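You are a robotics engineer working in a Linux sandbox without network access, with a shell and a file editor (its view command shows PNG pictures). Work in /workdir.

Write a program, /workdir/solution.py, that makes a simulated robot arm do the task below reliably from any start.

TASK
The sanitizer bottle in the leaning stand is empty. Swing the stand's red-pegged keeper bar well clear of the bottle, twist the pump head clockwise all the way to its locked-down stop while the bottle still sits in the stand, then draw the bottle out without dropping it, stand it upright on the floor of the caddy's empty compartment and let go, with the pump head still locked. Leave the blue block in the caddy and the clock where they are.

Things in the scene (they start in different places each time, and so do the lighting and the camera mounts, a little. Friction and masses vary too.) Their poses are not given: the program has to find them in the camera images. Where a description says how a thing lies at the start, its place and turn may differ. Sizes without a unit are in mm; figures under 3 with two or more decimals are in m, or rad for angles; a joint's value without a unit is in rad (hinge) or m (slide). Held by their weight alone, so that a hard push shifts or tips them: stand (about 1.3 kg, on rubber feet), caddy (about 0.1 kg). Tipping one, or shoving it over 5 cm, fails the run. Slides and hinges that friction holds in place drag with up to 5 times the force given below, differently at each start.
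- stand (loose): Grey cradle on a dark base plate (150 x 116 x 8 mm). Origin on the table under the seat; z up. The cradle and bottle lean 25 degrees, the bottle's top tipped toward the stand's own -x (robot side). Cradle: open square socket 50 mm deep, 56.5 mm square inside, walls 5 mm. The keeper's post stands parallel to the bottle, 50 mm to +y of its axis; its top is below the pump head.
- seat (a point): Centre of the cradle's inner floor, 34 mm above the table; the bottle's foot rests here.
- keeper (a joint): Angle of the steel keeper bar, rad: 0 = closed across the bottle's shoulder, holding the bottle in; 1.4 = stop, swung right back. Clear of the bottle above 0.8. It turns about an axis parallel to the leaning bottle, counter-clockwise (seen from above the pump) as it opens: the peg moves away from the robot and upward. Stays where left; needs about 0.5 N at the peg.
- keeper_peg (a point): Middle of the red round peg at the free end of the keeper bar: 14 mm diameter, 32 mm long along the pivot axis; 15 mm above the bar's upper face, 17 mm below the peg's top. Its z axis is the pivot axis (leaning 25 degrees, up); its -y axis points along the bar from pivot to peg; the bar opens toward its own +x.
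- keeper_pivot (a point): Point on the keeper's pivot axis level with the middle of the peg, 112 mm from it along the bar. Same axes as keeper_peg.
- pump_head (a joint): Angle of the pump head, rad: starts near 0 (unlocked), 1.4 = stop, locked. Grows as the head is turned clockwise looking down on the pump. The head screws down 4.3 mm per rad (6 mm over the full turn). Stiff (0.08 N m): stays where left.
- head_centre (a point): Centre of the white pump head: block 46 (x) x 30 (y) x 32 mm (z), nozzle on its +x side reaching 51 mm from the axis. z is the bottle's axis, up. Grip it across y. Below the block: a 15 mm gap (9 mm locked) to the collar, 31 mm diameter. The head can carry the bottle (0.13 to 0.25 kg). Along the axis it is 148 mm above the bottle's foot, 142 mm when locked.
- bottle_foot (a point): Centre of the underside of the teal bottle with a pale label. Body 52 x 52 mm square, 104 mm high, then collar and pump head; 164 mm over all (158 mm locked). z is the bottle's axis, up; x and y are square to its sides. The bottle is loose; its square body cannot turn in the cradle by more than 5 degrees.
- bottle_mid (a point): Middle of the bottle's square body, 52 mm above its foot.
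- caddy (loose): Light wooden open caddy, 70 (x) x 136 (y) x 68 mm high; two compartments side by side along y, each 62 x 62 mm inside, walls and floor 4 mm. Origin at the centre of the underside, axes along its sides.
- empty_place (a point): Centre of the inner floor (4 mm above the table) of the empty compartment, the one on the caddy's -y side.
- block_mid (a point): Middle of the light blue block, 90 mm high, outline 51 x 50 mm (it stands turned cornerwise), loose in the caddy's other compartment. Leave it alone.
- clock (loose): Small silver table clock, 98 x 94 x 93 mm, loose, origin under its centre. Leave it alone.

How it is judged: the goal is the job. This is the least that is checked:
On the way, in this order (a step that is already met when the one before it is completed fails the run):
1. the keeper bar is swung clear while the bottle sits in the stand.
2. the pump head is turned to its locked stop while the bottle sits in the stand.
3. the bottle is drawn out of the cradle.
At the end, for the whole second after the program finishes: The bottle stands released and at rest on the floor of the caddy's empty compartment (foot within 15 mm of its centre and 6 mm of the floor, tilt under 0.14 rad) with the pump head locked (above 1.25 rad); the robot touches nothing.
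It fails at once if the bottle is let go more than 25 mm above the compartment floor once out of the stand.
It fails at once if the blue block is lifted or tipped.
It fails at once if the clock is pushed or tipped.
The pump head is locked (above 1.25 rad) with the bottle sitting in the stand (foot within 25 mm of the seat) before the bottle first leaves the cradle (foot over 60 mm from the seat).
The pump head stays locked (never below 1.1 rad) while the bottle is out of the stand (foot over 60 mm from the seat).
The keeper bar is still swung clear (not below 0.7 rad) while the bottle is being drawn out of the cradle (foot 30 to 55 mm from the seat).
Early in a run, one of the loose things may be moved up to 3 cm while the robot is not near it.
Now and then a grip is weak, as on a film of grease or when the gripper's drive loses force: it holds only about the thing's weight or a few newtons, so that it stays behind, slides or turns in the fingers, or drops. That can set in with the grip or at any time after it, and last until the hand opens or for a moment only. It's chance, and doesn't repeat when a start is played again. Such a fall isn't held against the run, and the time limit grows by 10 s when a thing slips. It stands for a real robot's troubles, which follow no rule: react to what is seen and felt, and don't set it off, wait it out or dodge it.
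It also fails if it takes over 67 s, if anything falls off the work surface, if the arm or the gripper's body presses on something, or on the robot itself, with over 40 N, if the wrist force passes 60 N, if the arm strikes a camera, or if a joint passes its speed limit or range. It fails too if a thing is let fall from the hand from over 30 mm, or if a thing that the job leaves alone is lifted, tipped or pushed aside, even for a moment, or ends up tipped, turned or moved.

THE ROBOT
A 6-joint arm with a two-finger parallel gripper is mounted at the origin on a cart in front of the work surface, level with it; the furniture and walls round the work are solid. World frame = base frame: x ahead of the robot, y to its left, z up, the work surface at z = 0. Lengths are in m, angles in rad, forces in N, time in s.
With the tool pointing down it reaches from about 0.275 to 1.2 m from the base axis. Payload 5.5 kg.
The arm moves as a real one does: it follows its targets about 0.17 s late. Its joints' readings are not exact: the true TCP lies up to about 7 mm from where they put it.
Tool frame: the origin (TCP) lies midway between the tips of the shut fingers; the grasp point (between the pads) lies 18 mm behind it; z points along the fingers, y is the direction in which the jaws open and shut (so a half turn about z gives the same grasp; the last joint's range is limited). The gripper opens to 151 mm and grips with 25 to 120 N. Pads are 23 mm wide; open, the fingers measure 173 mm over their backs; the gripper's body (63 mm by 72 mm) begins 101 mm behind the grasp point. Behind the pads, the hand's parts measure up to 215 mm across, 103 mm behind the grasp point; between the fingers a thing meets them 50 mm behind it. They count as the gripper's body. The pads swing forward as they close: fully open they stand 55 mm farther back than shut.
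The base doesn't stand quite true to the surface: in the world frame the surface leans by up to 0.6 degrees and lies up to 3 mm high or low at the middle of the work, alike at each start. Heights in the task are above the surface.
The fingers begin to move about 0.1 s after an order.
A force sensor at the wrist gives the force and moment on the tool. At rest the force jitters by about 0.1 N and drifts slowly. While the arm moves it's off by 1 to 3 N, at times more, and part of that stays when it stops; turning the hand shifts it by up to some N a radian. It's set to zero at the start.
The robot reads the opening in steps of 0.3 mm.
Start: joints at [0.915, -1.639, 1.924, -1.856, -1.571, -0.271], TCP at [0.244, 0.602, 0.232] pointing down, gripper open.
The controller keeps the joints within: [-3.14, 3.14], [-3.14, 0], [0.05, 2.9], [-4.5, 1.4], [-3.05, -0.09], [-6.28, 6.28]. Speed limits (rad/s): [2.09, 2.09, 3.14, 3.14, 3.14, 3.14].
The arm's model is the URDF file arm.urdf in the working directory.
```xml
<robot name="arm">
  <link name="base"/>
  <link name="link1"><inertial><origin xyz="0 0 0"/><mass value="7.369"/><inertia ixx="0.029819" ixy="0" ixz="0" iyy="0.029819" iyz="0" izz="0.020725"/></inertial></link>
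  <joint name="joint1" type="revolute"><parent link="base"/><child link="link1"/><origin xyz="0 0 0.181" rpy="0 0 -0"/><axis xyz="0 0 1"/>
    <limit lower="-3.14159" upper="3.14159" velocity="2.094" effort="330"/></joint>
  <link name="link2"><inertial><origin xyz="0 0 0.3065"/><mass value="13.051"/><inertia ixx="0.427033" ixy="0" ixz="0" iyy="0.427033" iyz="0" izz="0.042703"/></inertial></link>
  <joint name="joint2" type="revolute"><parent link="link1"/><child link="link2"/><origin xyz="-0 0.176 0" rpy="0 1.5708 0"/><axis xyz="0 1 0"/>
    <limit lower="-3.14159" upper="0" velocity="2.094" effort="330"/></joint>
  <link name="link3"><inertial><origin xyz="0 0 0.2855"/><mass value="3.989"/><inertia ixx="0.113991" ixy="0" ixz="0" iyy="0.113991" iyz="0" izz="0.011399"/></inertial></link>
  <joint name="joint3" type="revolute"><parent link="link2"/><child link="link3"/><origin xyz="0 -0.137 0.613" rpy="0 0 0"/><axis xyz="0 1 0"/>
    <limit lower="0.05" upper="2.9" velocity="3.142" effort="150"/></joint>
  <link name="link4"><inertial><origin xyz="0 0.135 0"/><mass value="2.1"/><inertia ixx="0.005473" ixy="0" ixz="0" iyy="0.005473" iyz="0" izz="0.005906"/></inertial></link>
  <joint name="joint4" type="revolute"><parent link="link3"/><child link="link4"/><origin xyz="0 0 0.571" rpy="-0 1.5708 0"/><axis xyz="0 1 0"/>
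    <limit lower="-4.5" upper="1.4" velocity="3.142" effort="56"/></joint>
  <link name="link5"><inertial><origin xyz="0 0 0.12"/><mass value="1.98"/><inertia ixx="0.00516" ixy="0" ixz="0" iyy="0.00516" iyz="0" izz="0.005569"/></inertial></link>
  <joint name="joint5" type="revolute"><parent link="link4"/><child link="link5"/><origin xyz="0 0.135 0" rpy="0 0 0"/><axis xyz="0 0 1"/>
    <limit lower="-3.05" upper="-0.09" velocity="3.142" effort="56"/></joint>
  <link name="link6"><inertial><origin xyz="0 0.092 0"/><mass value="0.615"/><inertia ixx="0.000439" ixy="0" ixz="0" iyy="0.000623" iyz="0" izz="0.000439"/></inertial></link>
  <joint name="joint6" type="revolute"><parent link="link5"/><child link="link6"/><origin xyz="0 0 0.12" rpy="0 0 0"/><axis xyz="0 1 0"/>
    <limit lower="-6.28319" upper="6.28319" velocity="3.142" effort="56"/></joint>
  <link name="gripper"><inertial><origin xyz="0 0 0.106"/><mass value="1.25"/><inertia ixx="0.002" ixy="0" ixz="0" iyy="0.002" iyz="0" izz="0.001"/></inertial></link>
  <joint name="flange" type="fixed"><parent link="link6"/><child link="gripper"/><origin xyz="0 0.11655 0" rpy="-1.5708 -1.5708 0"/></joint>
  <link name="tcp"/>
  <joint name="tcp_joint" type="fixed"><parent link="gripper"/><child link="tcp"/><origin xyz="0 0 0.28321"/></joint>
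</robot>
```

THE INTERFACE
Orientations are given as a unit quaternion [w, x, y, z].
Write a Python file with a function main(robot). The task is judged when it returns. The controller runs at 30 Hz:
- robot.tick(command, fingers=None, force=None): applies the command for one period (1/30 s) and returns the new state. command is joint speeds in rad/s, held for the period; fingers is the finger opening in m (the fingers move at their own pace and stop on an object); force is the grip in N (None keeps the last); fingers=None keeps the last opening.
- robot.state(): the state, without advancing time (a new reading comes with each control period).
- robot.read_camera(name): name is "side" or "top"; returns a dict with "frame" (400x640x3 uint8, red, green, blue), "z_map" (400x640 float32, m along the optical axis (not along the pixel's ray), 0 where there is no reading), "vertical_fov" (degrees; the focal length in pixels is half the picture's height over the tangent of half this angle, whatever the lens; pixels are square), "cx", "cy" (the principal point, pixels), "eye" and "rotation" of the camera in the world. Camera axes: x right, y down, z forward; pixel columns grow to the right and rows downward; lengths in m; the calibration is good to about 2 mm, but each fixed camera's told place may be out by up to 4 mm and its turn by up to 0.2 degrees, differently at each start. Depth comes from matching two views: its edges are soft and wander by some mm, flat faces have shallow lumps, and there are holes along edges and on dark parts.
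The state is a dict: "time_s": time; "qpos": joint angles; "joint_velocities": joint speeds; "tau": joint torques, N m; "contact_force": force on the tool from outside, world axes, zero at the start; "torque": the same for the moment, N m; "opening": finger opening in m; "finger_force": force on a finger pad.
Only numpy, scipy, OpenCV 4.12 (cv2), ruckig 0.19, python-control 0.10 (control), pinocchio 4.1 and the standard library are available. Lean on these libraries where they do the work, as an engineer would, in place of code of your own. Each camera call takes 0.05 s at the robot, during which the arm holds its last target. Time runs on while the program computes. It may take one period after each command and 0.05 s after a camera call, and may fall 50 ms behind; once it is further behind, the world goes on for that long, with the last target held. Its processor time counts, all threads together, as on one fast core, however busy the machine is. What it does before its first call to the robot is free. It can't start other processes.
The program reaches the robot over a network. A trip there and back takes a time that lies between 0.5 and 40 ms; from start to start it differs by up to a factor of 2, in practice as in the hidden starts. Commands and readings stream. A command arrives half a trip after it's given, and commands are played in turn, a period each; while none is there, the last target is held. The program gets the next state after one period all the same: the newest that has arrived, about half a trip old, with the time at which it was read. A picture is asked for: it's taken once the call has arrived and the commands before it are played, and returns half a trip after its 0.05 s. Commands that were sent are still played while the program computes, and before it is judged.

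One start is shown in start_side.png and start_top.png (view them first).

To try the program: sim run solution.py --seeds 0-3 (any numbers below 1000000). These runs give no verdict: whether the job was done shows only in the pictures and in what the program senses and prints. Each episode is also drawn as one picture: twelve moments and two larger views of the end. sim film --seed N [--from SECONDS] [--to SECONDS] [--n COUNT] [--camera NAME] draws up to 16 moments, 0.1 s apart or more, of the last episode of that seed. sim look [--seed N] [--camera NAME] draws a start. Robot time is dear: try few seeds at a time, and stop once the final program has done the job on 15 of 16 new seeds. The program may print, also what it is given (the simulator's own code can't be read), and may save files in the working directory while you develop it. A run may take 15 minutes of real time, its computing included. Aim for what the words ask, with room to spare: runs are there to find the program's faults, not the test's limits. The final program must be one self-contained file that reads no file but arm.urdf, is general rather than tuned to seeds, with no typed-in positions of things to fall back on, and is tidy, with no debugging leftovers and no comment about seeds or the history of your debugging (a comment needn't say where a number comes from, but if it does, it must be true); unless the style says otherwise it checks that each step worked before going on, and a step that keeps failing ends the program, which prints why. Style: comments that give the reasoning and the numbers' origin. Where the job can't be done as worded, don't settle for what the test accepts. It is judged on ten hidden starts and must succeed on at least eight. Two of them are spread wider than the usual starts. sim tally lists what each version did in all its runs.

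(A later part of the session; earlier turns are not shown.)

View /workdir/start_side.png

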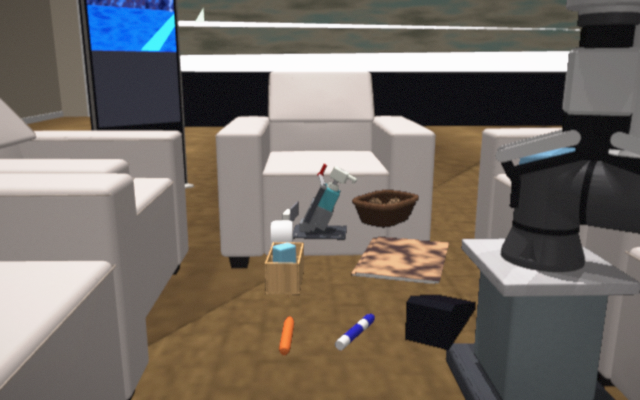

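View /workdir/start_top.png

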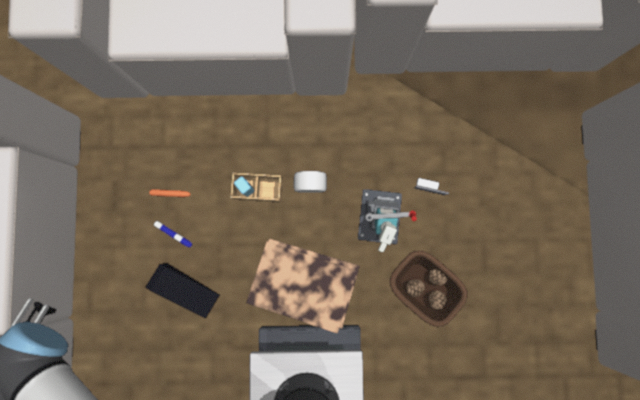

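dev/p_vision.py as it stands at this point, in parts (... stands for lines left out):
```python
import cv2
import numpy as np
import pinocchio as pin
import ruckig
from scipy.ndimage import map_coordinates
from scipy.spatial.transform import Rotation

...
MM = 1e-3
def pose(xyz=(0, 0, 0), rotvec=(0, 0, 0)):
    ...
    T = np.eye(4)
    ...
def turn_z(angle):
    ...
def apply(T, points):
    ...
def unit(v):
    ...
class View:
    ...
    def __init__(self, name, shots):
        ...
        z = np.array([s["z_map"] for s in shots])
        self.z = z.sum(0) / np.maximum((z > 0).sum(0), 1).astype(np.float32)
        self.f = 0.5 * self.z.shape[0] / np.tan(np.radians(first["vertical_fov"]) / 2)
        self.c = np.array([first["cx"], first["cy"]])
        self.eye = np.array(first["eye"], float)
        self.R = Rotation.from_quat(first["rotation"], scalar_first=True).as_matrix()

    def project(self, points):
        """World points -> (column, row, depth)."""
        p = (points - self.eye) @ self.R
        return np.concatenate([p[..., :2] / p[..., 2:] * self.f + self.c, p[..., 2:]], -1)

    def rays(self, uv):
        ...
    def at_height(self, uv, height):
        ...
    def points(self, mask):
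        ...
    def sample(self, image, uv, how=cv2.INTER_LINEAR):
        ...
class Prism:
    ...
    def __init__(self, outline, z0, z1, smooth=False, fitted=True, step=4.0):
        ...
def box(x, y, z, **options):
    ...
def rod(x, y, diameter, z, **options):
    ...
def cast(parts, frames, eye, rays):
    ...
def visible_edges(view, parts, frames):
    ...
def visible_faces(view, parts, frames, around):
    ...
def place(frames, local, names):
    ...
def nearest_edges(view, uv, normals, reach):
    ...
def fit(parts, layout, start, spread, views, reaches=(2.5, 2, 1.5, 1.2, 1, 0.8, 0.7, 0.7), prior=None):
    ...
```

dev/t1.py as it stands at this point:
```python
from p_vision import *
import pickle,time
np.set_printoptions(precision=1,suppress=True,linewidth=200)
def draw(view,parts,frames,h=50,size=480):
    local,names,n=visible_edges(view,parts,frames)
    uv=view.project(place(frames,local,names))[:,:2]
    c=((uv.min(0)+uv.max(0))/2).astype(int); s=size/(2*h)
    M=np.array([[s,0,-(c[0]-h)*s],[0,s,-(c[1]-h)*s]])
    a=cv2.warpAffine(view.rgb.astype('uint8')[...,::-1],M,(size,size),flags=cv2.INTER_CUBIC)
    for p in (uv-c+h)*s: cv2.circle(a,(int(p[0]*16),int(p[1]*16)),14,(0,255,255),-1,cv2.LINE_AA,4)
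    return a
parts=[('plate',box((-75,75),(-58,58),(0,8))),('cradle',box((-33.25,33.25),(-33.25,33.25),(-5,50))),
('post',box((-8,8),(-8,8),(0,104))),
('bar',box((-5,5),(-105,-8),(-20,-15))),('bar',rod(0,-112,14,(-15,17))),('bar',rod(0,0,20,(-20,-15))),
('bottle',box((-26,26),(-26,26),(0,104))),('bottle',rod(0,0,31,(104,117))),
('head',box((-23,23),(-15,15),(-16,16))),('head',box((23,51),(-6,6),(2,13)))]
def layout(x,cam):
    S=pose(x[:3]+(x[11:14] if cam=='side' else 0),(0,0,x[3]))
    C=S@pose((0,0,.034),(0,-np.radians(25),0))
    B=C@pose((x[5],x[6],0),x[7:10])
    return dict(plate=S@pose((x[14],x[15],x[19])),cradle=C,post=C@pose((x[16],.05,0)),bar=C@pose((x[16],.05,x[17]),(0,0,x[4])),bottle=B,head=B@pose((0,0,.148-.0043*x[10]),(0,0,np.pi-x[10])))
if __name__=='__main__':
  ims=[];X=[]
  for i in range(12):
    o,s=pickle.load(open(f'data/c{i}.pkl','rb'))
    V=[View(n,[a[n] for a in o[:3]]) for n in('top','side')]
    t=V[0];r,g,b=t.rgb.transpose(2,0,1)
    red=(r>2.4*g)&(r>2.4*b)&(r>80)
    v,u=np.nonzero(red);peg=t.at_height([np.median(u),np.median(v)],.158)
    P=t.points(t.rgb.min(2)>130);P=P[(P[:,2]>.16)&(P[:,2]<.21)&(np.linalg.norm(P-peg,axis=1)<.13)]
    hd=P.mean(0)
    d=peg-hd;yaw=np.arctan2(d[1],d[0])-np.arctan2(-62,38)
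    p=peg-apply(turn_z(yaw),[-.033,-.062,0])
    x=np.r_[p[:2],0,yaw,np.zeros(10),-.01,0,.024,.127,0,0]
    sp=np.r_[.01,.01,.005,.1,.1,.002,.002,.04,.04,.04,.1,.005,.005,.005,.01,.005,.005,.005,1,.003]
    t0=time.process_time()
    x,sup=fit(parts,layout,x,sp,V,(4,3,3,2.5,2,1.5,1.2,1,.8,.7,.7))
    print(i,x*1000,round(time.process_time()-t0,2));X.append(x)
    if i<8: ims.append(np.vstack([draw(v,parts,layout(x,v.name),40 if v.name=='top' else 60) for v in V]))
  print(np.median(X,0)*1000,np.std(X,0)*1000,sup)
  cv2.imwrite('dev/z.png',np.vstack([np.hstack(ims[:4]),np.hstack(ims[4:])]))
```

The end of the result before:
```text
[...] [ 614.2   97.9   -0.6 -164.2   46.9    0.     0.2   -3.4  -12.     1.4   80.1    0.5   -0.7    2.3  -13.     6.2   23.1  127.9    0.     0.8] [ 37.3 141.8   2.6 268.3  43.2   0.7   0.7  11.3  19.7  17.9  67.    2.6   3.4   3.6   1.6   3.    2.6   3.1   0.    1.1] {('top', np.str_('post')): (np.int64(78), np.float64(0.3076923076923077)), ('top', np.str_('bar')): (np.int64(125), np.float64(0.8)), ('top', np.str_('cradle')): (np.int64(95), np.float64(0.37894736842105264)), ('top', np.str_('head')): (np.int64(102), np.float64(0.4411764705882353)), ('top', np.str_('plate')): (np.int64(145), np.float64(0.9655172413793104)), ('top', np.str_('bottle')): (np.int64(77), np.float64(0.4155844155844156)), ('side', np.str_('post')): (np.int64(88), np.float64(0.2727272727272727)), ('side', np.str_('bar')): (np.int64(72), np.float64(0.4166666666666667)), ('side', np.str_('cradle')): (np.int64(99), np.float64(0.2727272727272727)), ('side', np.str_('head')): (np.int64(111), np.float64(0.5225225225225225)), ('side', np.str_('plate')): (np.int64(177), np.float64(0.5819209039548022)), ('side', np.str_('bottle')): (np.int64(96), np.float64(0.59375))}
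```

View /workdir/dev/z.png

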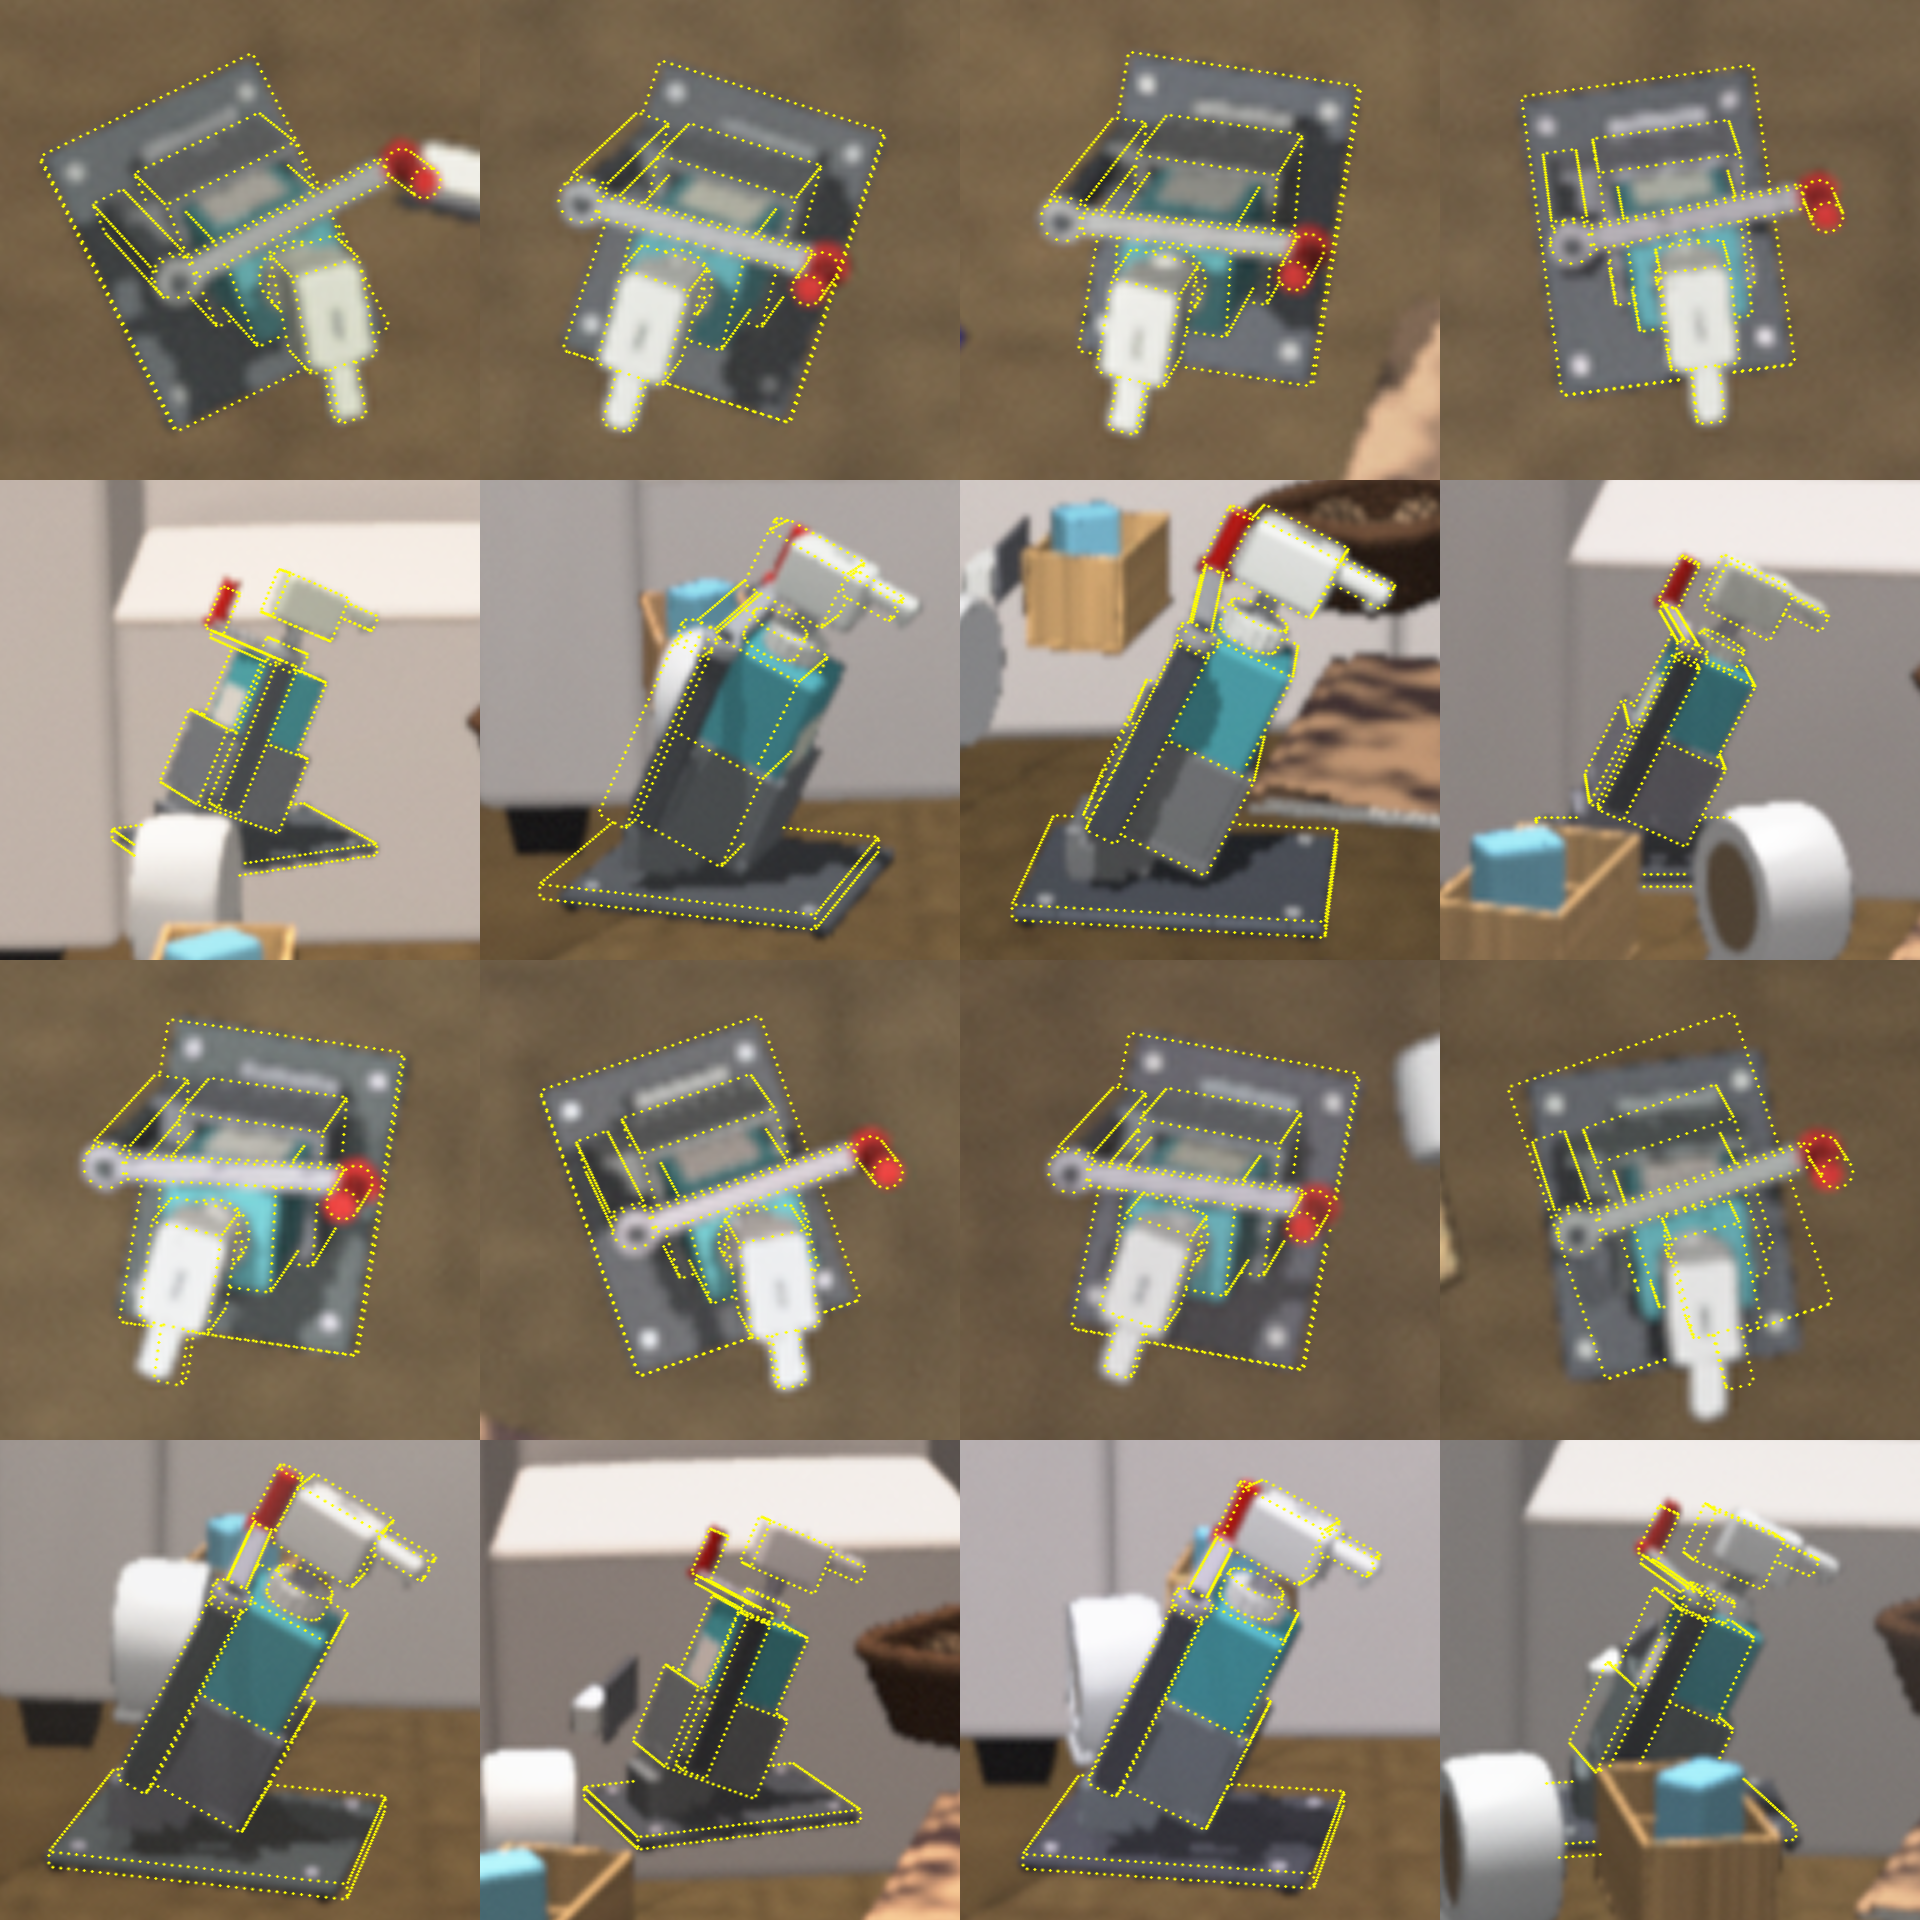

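```bash
cd /workdir; cat >> dev/p_vision.py <<'E'


def slide(view, parts, frames, pixels):
    """Slide the model's edges over the picture; returns the best score (0 to 1) and world shift."""
    local, names, normals = visible_edges(view, parts, frames)
    if len(local) < 10:
        return 0.0, np.zeros(3)
    uvz = view.project(place(frames, local, names))
    steps = np.arange(-pixels, pixels + 1)
    shifts = np.stack(np.meshgrid(steps, steps), -1).reshape(-1, 2)
    xx, xy, yy = np.moveaxis(view.sample(view.slopes, uvz[None, :, :2] + shifts[:, None]), -1, 0)
    nx, ny = normals.T.astype(np.float32)
    across = np.maximum(xx * nx * nx + 2 * xy * nx * ny + yy * ny * ny, 0)
    # Saturating, so that a few strong edges cannot outvote many faint ones.
    scores = (across / (xx + yy + 1) * np.tanh(np.sqrt(across) / 20)).mean(1)
    k = scores.argmax()
    return scores[k], view.R[:, :2] @ shifts[k] * uvz[:, 2].mean() / view.f
E
python - <<'E'
s=open('dev/p_vision.py').read()
s=s.replace('''    def project(self''','''    @functools.cached_property
    def slopes(self):
        """The colour gradient's structure tensor (xx, xy, yy) at each pixel."""
        gx, gy = (cv2.Sobel(self.rgb, -1, *order, scale=1 / 8) for order in ((1, 0), (0, 1)))
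        total = np.ones((1, 3), np.float32)
        return cv2.merge([cv2.transform(product, total) for product in (gx * gx, gx * gy, gy * gy)])

    def project(self''').replace("import cv2","import functools\n\nimport cv2",1)
open('dev/p_vision.py','w').write(s)
s=open('dev/t1.py').read()
s=s.replace("np.zeros(10),-.01,0,.024,.127,0,0]","np.zeros(10),-.013,0.007,.023,.127,0,0.001];x[4]=.05;x[8]=-.013;x[10]=.07")
s=s.replace("    x,sup=fit(parts,layout,x,sp,V,(4,3,3,2.5,2,1.5,1.2,1,.8,.7,.7))","""    best=[]
    for dy in np.arange(-.3,.31,.06):
        y=x.copy();y[3]+=dy
        sc,sh=slide(t,parts,layout(y,'top'),7);y[:2]+=sh[:2];best.append((sc,y))
    sc,x=max(best,key=lambda a:a[0])
    x,sup=fit(parts,layout,x,sp,V[:1],(1.5,1,1))
    sc2,x[11:14]=slide(V[1],parts,layout(x,'side'),7)
    print(round(sc,2),round(sc2,2),end=' ')
    x,sup=fit(parts,layout,x,sp,V,(1.5,1.5,1.2,1,.8,.7,.7))""")
s=s.replace(",sup)\n",")\n")
open('dev/t1.py','w').write(s)
E
python dev/t1.py
```

View /workdir/dev/z.png

```text
0.57 0.58 0 [ 609.4 -226.3   -2.5  444.1   18.9   -0.2   -0.7   -5.1  -18.3  -31.9  158.3    2.    -2.2    4.7  -12.8    7.    23.3  126.9    0.     1. ] 0.2
0.6 0.59 1 [ 617.9  115.9   -1.  -328.6  100.8   -0.1   -0.2   -4.9  -11.9  -13.5   21.7   -3.7    2.3   -3.4  -13.2    8.8   21.2  128.1    0.     1.6] 0.19
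0.63 0.62 2 [ 529.3  190.7    0.6 -187.1   53.8   -0.6    0.2    1.6   -9.2   -2.    95.1    0.7    3.2   -4.   -13.     7.7   21.3  126.8    0.     1.6] 0.2
0.63 0.59 3 [ 620.8 -103.2   -0.2  114.8   72.2    0.3   -1.3   -1.   -19.2   33.3   37.2   -1.6    1.8    4.1  -13.     7.6   21.5  127.4    0.     0.5] 0.18
0.6 0.57 4 [ 624.8  174.7   -6.  -211.4  130.8   -1.3   -0.1   -5.7   -5.3    5.7  176.6    3.9   -2.4    2.9  -15.7   10.    21.5  127.6    0.     1.8] 0.19
0.61 0.58 5 [ 553.5 -146.4   -3.3  305.6    9.    -0.    -0.2    3.2  -19.   -21.6  115.2    0.6   -0.5    3.5  -12.8    7.2   23.   130.4    0.     1.5] 0.19
0.59 0.68 6 [ 624.7  117.7    3.7 -210.5   99.8   -0.4   -0.2   -4.1  -16.5   -5.4  143.4   -2.3    6.7   -3.4  -15.3    9.9   21.5  128.7    0.     2.5] 0.19
0.59 0.58 7 [594.3 -67.2  -2.3 126.   62.5   0.7   0.9  -0.9 -26.8  11.8  78.5  -0.5   0.3   2.1 -13.    8.7  22.5 125.8   0.    0.6] 0.18
0.58 0.56 8 [ 642.    78.1   -0.4 -246.    98.7    0.5    0.6   -1.3  -21.5  -15.5  195.7   -1.5   -5.4    4.   -15.8   10.5   20.9  122.4    0.     1. ] 0.19
0.59 0.57 9 [ 571.3 -103.7   -1.7   11.7   51.1    0.5    1.5    4.   -22.    16.1   69.8   -0.8   -4.5   -8.1  -13.1    7.6   21.6  124.1    0.     2.9] 0.18
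0.52 0.46 10 [ 631.5  113.8   -0.3 -414.6   68.2   -0.3    0.9    6.5  -12.8   -8.8   80.     0.2   -1.5   -2.5  -13.1    9.7   20.2  126.9    0.     1.3] 0.19
0.55 0.57 11 [ 537.8  193.4   -0.5 -393.6  110.3    1.     0.7    2.9  -24.8   -8.2  231.2   10.1    1.2    4.3  -14.3    6.4   21.7  128.7    0.     0.3] 0.2
[ 613.6   96.    -0.8 -198.8   70.2   -0.1    0.1   -0.9  -18.6   -6.8  105.1   -0.1   -0.1    2.5  -13.1    8.2   21.5  127.1    0.     1.4] [ 37.2 141.3   2.2 267.3  35.2   0.6   0.7   3.9   6.1  17.1  62.    3.5   3.3   4.2   1.1   1.3   0.8   2.1   0.    0.7]
```

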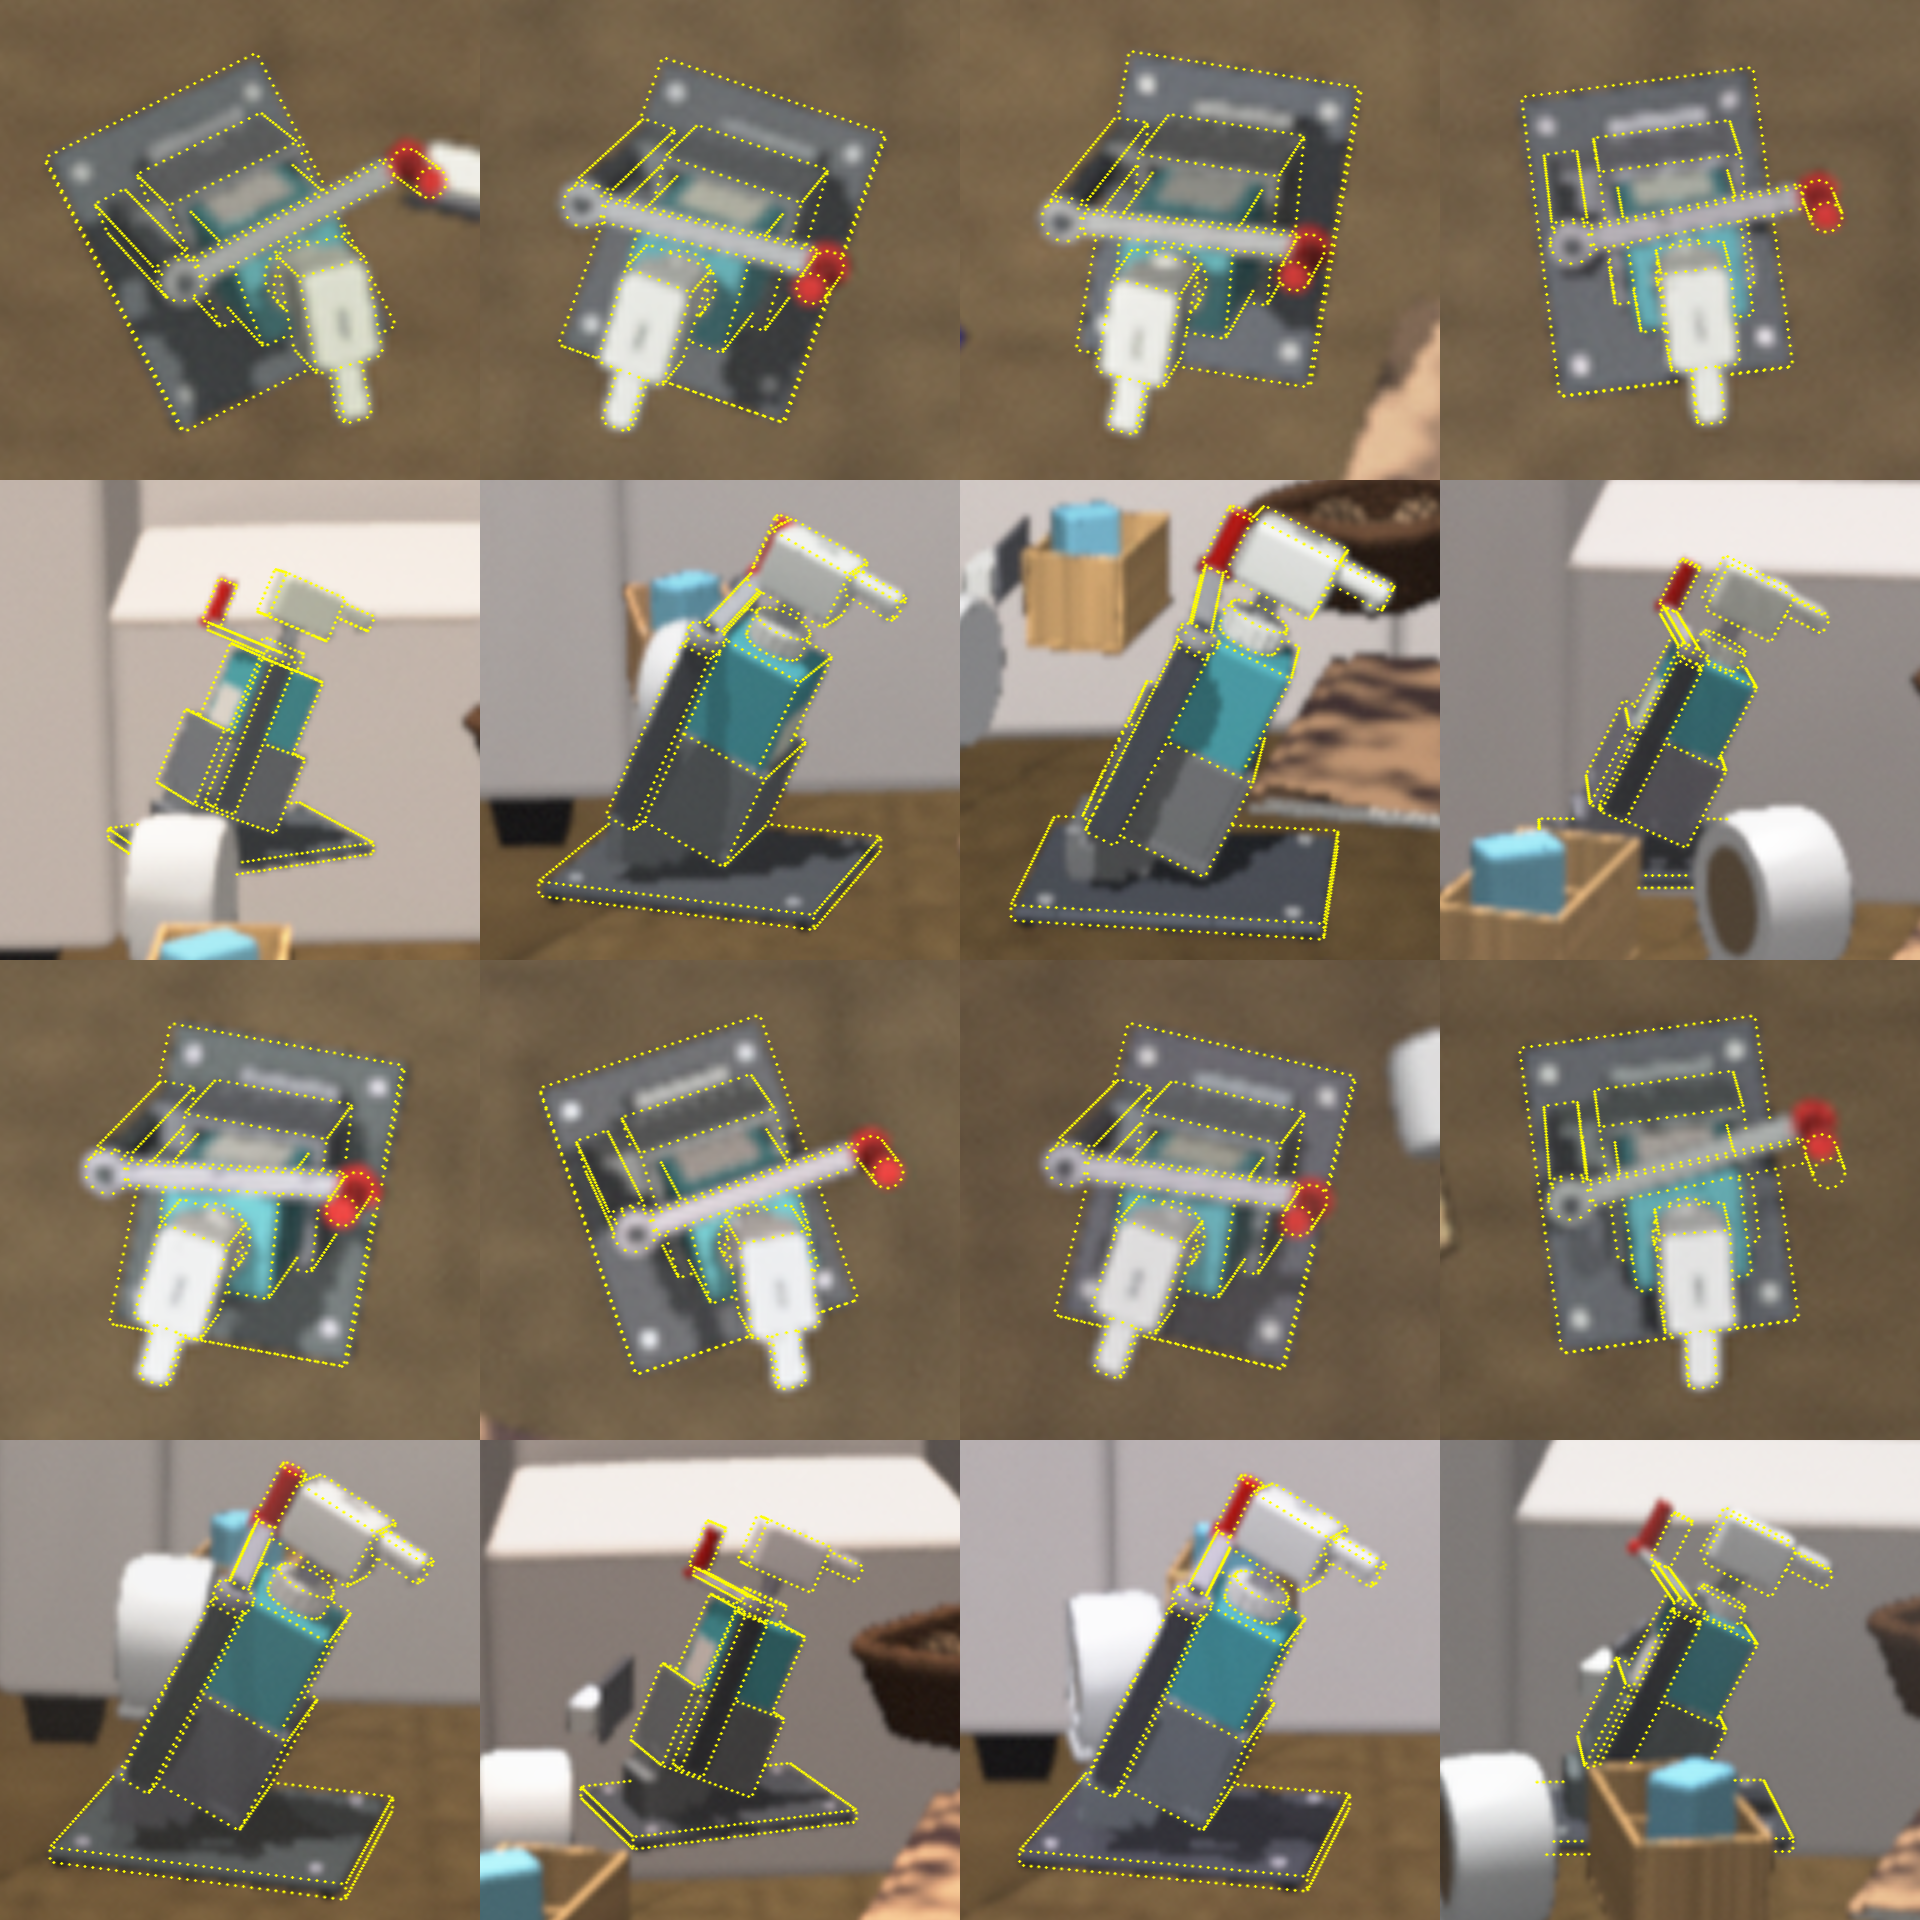

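```bash
cd /workdir; cat > dev/p_scene.py <<'E'


LEAN = np.radians(25)
STOP = 1.4
BAR = 0.112
CRADLE = pose((0, 0, 0.034), (0, -LEAN, 0))
PIVOT = (0.022, 0.050, 0.1275)
PLATE = [("stand", box((-88, 62), (-50.5, 65.5), (1, 9))),
         ("cradle", box((-33.25, 33.25), (-33.25, 33.25), (-5, 50))),
         ("cradle", box((14, 30), (42, 58), (0, 104)))]
KEEPER = [("keeper", box((-5, 5), (-103, -8), (-20, -15))), ("keeper", rod(0, 0, 20, (-20, -15))),
          ("keeper", rod(0, -112, 14, (-15, 17))), ("keeper", rod(0, -112, 20, (-20, -15)))]
BOTTLE = [("body", box((-26, 26), (-26, 26), (0, 104))), ("body", rod(0, 0, 31, (104, 117))),
          ("head", box((-23, 23), (-15, 15), (-16, 16))), ("head", box((23, 51), (-6, 6), (2, 13)))]
STAND = PLATE + KEEPER + BOTTLE


def head_on_body(angle):
    return pose((0, 0, 0.148 - 0.0043 * angle), (0, 0, np.pi - angle))


def stand_layout(x, camera="top"):
    stand = pose(x[:3] + (x[11:14] if camera == "side" else 0), (0, 0, x[3]))
    cradle = stand @ CRADLE
    body = cradle @ pose((x[6], x[7], 0), x[8:11])
    return dict(stand=stand, cradle=cradle, keeper=cradle @ pose(PIVOT, (0, 0, x[4])), body=body,
                head=body @ head_on_body(x[5]))


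def find_stand(V):
    t=V[0];r,g,b=t.rgb.transpose(2,0,1)
    red=(r>2.4*g)&(r>2.4*b)&(r>80)
    v,u=np.nonzero(red);peg=t.at_height([np.median(u),np.median(v)],.158)
    P=t.points(t.rgb.min(2)>130);P=P[(P[:,2]>.16)&(P[:,2]<.21)&(np.linalg.norm(P-peg,axis=1)<.13)]
    hd=P.mean(0)
    d=peg-hd;yaw=np.arctan2(d[1],d[0])-np.arctan2(-62,48)
    p=peg-apply(turn_z(yaw),[-.023,-.062,0])
    x=np.r_[p[:2],0,yaw,.1,.1,0,0,0,-.018,0,0,0,0]
    best=[]
    for dy in np.arange(-.3,.31,.06):
        y=x.copy();y[3]+=dy
        sc,sh=slide(t,STAND,stand_layout(y,'top'),7);y[:2]+=sh[:2];best.append((sc,y))
    sc,x=max(best,key=lambda a:a[0])
    p=apply(np.linalg.inv(stand_layout(x)['cradle']),peg)-PIVOT
    x[4]=np.arctan2(p[0],-p[1])
    sp=np.r_[.01,.01,.005,.1,.1,.1,.001,.001,.02,.02,.03,.005,.005,.005]
    x,sup=fit(STAND,stand_layout,x,sp,V[:1],(1.5,1,1))
    sc2,x[11:14]=slide(V[1],STAND,stand_layout(x,'side'),7)
    return fit(STAND,stand_layout,x,sp,V,(1.5,1.5,1.2,1,.8,.7,.7))[0]
E
cat > dev/p_arm.py <<'E'


DT = 1 / 30
JOINT_LOW = np.array([-3.14, -3.14, 0.05, -4.5, -3.05, -6.28])
JOINT_HIGH = np.array([3.14, 0, 2.9, 1.4, -0.09, 6.28])
JOINT_SPEED = 0.6 * np.array([2.09, 2.09, 3.14, 3.14, 3.14, 3.14])


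class Failure(Exception):
    """A step that cannot be done; the message says why."""


def smooth(s):
    return s * s * (3 - 2 * s)


def between(A, B, s):
    return pose(A[:3, 3] + s * (B[:3, 3] - A[:3, 3]), s * pin.log3(B[:3, :3] @ A[:3, :3].T)) @ pose(rotvec=pin.log3(A[:3, :3].copy()))


class Arm:
    def __init__(self, robot):
        self.model = pin.buildModelFromUrdf("arm.urdf")
        self.data = self.model.createData()
        self.tcp = self.model.getFrameId("tcp")
        self.robot = robot
        self.state = robot.state()
        self.q = np.array(self.state["qpos"], float)

    def fk(self, q):
        pin.framesForwardKinematics(self.model, self.data, np.asarray(q, float))
        return self.data.oMf[self.tcp].homogeneous.copy()

    def ik(self, T, q):
        q = q.copy()
        for _ in range(60):
            now = self.fk(q)
            error = np.r_[T[:3, 3] - now[:3, 3], pin.log3(T[:3, :3] @ now[:3, :3].T)]
            if np.abs(error).max() < 1e-5:
                return q
            J = pin.computeFrameJacobian(self.model, self.data, q, self.tcp, pin.LOCAL_WORLD_ALIGNED)
            step = J.T @ np.linalg.solve(J @ J.T + 1e-5 * np.eye(6), error)
            q = np.clip(q + step / max(1, np.abs(step).max() / 0.4), JOINT_LOW + 0.05, JOINT_HIGH - 0.05)
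        raise Failure("a pose is out of the arm's reach")

    def step(self, q, **grip):
        speed = (q - self.q) / DT
        speed /= max(1, np.abs(speed / JOINT_SPEED).max())
        self.q = self.q + speed * DT
        self.state = self.robot.tick(speed, **grip)

    def wait(self, seconds, **grip):
        for _ in range(max(1, round(seconds / DT))):
            self.step(self.q, **grip)

    def follow(self, path, seconds, stop=None):
        n = max(2, round(seconds / DT))
        for i in range(1, n + 1):
            self.step(self.ik(path(smooth(i / n)), self.q))
            if stop and stop():
                return False
        return True

    def line(self, T, seconds, stop=None):
        start = self.fk(self.q)
        return self.follow(lambda s: between(start, T, s), seconds, stop)

    def swing_to(self, q):
        plan, inp = ruckig.Trajectory(6), ruckig.InputParameter(6)
        inp.current_position, inp.target_position = self.q, q
        inp.max_velocity, inp.max_acceleration, inp.max_jerk = 0.9 * JOINT_SPEED, [2.5] * 6, [12.0] * 6
        inp.synchronization = ruckig.Synchronization.Phase
        ruckig.Ruckig(6).calculate(inp, plan)
        for t in np.arange(DT, plan.duration + DT, DT):
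            self.step(np.array(plan.at_time(min(t, plan.duration))[0]))

    def look(self, frames=3):
        return [View(n, [self.robot.read_camera(n) for _ in range(frames)]) for n in ("top", "side")]
E
cat > dev/harness.py <<'E'


import pickle as _pk, os as _os, builtins as _b
_main = main
class _Rec:
    def __init__(s, r): s.r=r; s.log=[]; s.cams=[]; s.notes=[]
    def state(s): return s.r.state()
    def tick(s, c, fingers=None, force=None):
        if 'HOOK' in globals(): c,fingers,force=HOOK(s,c,fingers,force)
        st=s.r.tick(c, fingers=fingers, force=force); s.log.append((np.array(c),fingers,force,st)); return st
    def read_camera(s,n):
        c=s.r.read_camera(n); s.cams.append((n,c,s.r.state(),len(s.log))); return c
def main(robot):
    r=_Rec(robot)
    globals()['print']=lambda *a:_b.print('%.1f'%robot.state()['time_s'],*a)
    np.set_printoptions(precision=4,suppress=True,linewidth=170)
    try: _main(r)
    finally:
        k=len([f for f in _os.listdir('data') if f.startswith('r')])
        k='%d_%d'%(k,r.cams[0][1]['eye'][0]*1e6)
        _pk.dump((r.log,r.cams),open('data/r%s.pkl'%k,'wb')); print('saved',k)
E
cat > dev/p_x.py <<'E'

DOWN=pose(rotvec=(np.pi,0,0))
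def main(robot):
    a=Arm(robot)
    x=find_stand(a.look());print(x)
    F=stand_layout(x)
    print(a.fk(a.q))
    def peg(ang,up): return F['cradle']@pose(PIVOT,(0,0,ang))@pose((0,-BAR,up),(0,0,sg))@DOWN
    best=[]
    for sg in (np.pi/2,-np.pi/2):
        q=a.ik(peg(x[4],.09),a.q);best.append((abs(q-a.q).max(),sg,q))
    _,sg,q=min(best,key=lambda b:b[0]);print(best)
    a.wait(.03,fingers=.04,force=40)
    a.swing_to(q);a.wait(.5);print(a.q-a.state['qpos'])
    a.look(2)
    a.line(peg(x[4],-.003),1.5);a.wait(.6,fingers=.026)
    a.look(2)
    a.follow(lambda s:peg(x[4]+s*(1.33-x[4]),-.003),2.5);a.wait(.5,fingers=.04)
    a.look(2)
    a.line(peg(1.33,.07),1)
    def head(ang,up): return F['head']@pose((0,0,up-.018-.0043*ang),(0,0,-ang+sg+np.pi/2))@DOWN
    a.wait(.03,fingers=.06)
    a.line(head(0,.06),1.5);a.wait(.5);a.look(2)
    a.line(head(0,.003),1.5);a.wait(.5);a.look(2)
    a.wait(1,fingers=0,force=40);a.look(2)
    a.follow(lambda s:head(s*(1.2-x[5]),.003),2.5)
    a.wait(.3)
    t0=a.fk(a.q)[:3,2]@a.state['torque']
    a.follow(lambda s:head(1.2-x[5]+s*.42,.003),2.5,lambda:abs(a.fk(a.q)[:3,2]@a.state['torque']-t0)>.35)
    a.wait(.5);a.look(2)
    T=a.fk(a.q)@turn_z(-.1);a.line(T,.5);a.wait(.5);a.look(2)
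    T=T@pose((0,0,-.12));a.line(T,2.5);a.wait(.5);a.look(2)
    U=pose(T[:3,3]+(0,0,.02))@pose(rotvec=(0,LEAN,0))@pose(-T[:3,3])@T
    a.line(U,1.5);a.wait(.5);a.look(2)
E
cat dev/p_vision.py dev/p_scene.py dev/p_arm.py dev/p_x.py dev/harness.py > dev/run.py; sim run dev/run.py --seeds 2-3; ls pics
```

```text
seed 2: stopped at 27.45 s: the program stopped with an error, or used up its computing time (27.45 s, 0.22 s of it while the program computed)
  peaks (forces smoothed over 0.04 s; joint_speed as a share of its limit): {'wrist_N': 10.95, 'joint_speed': 0.6}
  printed:
    Traceback (most recent call last):
      File "/workdir/dev/run.py", line 432, in main
        _pk.dump((r.log,r.cams),open('data/r%s.pkl'%k,'wb')); print('saved',k)
        ~~~~~~~~^^^^^^^^^^^^^^^^^^^^^^^^^^^^^^^^^^^^^^^^^^^^
    OSError: [Errno 27] File too large
    0.6 [ 0.5294  0.1908  0.0012 -0.1752  0.0416  0.1088 -0.0001  0.     -0.002  -0.013  -0.0018  0.0004  0.0034 -0.0041]
    0.6 [[ 0.3754  0.9269  0.      0.244 ]
     [ 0.9269 -0.3754 -0.      0.6025]
     [-0.      0.     -1.      0.232 ]
     [ 0.      0.      0.      1.    ]]
    0.6 [(np.float64(1.191644653761177), 1.5707963267948966, array([-0.0102, -2.2549,  2.4316, -2.1786, -1.6402, -1.4626])), (np.float64(1.9499482544307705), -1.5707963267948966, array([-0.0102, -2.2549,  2.4316, -2.1786, -1.6402,  1.6789]))]
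    2.8 [-0.0001 -0.0001  0.0001 -0.0001 -0.     -0.0001]
seed 3: stopped at 27.93 s: the program stopped with an error, or used up its computing time (27.93 s, 0.21 s of it while the program computed)
  peaks (forces smoothed over 0.04 s; joint_speed as a share of its limit): {'wrist_N': 19.86, 'joint_speed': 0.6}
  printed:
    Traceback (most recent call last):
      File "/workdir/dev/run.py", line 432, in main
        _pk.dump((r.log,r.cams),open('data/r%s.pkl'%k,'wb')); print('saved',k)
        ~~~~~~~~^^^^^^^^^^^^^^^^^^^^^^^^^^^^^^^^^^^^^^^^^^^^
    OSError: [Errno 27] File too large
    0.6 [ 0.6209 -0.1034 -0.001   0.1175  0.0658  0.0258  0.0001 -0.001  -0.0008 -0.0189  0.0188 -0.0016  0.0023  0.0045]
    0.6 [[ 0.3754  0.9269  0.      0.244 ]
     [ 0.9269 -0.3754 -0.      0.6025]
     [-0.      0.     -1.      0.232 ]
     [ 0.      0.      0.      1.    ]]
    0.6 [(np.float64(2.2959363125744954), 1.5707963267948966, array([-0.8593, -2.0087,  2.2956, -2.113 , -1.213 , -2.5669])), (np.float64(1.7742788285527809), -1.5707963267948966, array([-0.8593, -2.0087,  2.2956, -2.113 , -1.213 ,  0.5747]))]
    3.3 [-0.0001 -0.      0.     -0.      0.      0.    ]
seed 2 drawn, picture: /workdir/pics/film_16_2.png
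seed 3 drawn, picture: /workdir/pics/film_16_3.png
2 run
film_16_2.png
film_16_3.png
```

View /workdir/pics/film_16_3.png

```bash
cd /workdir; ls -la data; df -h . | tail -1; sim film --seed 3 --camera x 2>&1 | tail -3
cat > dev/rec.py <<'E'
import pickle,io,sys
class U(pickle._Unpickler):
    pass
for f in sys.argv[1:]:
    u=U(open(f,'rb'))
    try: u.load()
    except Exception as e: pass
    st=[x for m in u.metastack for x in m]+u.stack
    log=st[0]; cams=[x for x in st if isinstance(x,tuple) and len(x)==4 and isinstance(x[0],str) and x[0] in('top','side')]
    print(len(log),len(cams)); pickle.dump((log,cams),open(f,'wb'))
E
python dev/rec.py data/r*
```

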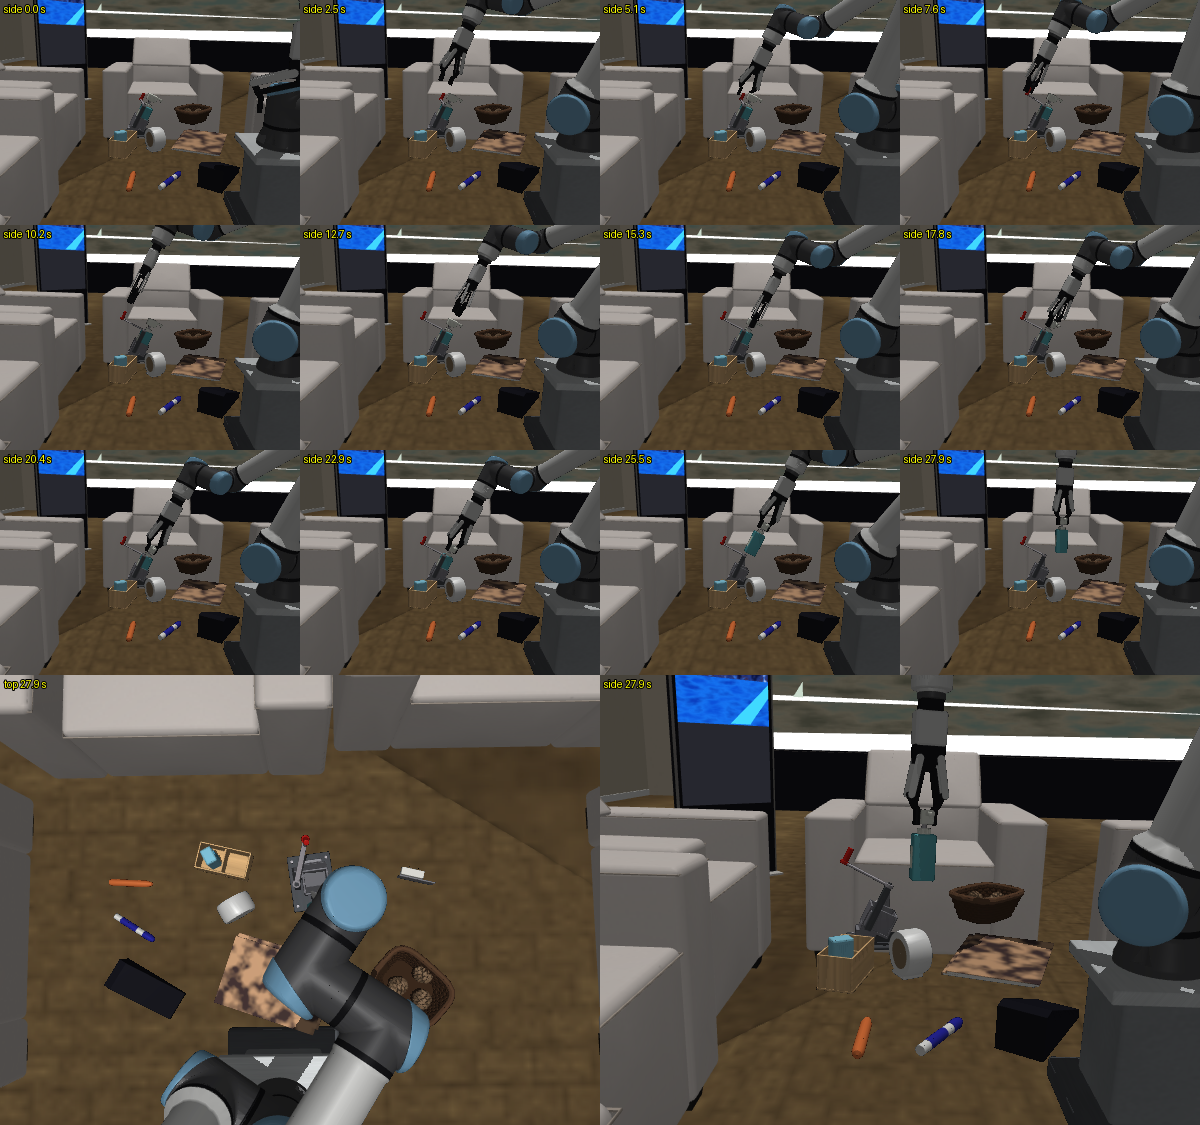

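```text
total 383128
drwxr-xr-x 2 agent agent     4096 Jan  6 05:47 .
drwxr-xr-x 5 agent agent     4096 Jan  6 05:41 ..
-rw-r--r-- 1 agent agent 21507819 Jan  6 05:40 c0.pkl
-rw-r--r-- 1 agent agent 21507819 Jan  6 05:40 c1.pkl
-rw-r--r-- 1 agent agent 21507819 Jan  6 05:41 c10.pkl
-rw-r--r-- 1 agent agent 21507819 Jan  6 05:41 c11.pkl
-rw-r--r-- 1 agent agent 21507819 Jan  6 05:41 c2.pkl
-rw-r--r-- 1 agent agent 21507819 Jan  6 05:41 c3.pkl
-rw-r--r-- 1 agent agent 21507819 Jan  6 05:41 c4.pkl
-rw-r--r-- 1 agent agent 21507819 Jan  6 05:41 c5.pkl
-rw-r--r-- 1 agent agent 21507819 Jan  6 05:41 c6.pkl
-rw-r--r-- 1 agent agent 21507819 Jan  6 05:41 c7.pkl
-rw-r--r-- 1 agent agent 21507819 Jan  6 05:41 c8.pkl
-rw-r--r-- 1 agent agent 21507819 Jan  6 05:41 c9.pkl
-rw-r--r-- 1 agent agent 67108864 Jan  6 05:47 r0_436822.pkl
-rw-r--r-- 1 agent agent 67108864 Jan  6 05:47 r1_452273.pkl
/dev/vda        252G  2.5G   79G   4% /
refused: cameras: side, top
732 37
746 37
```

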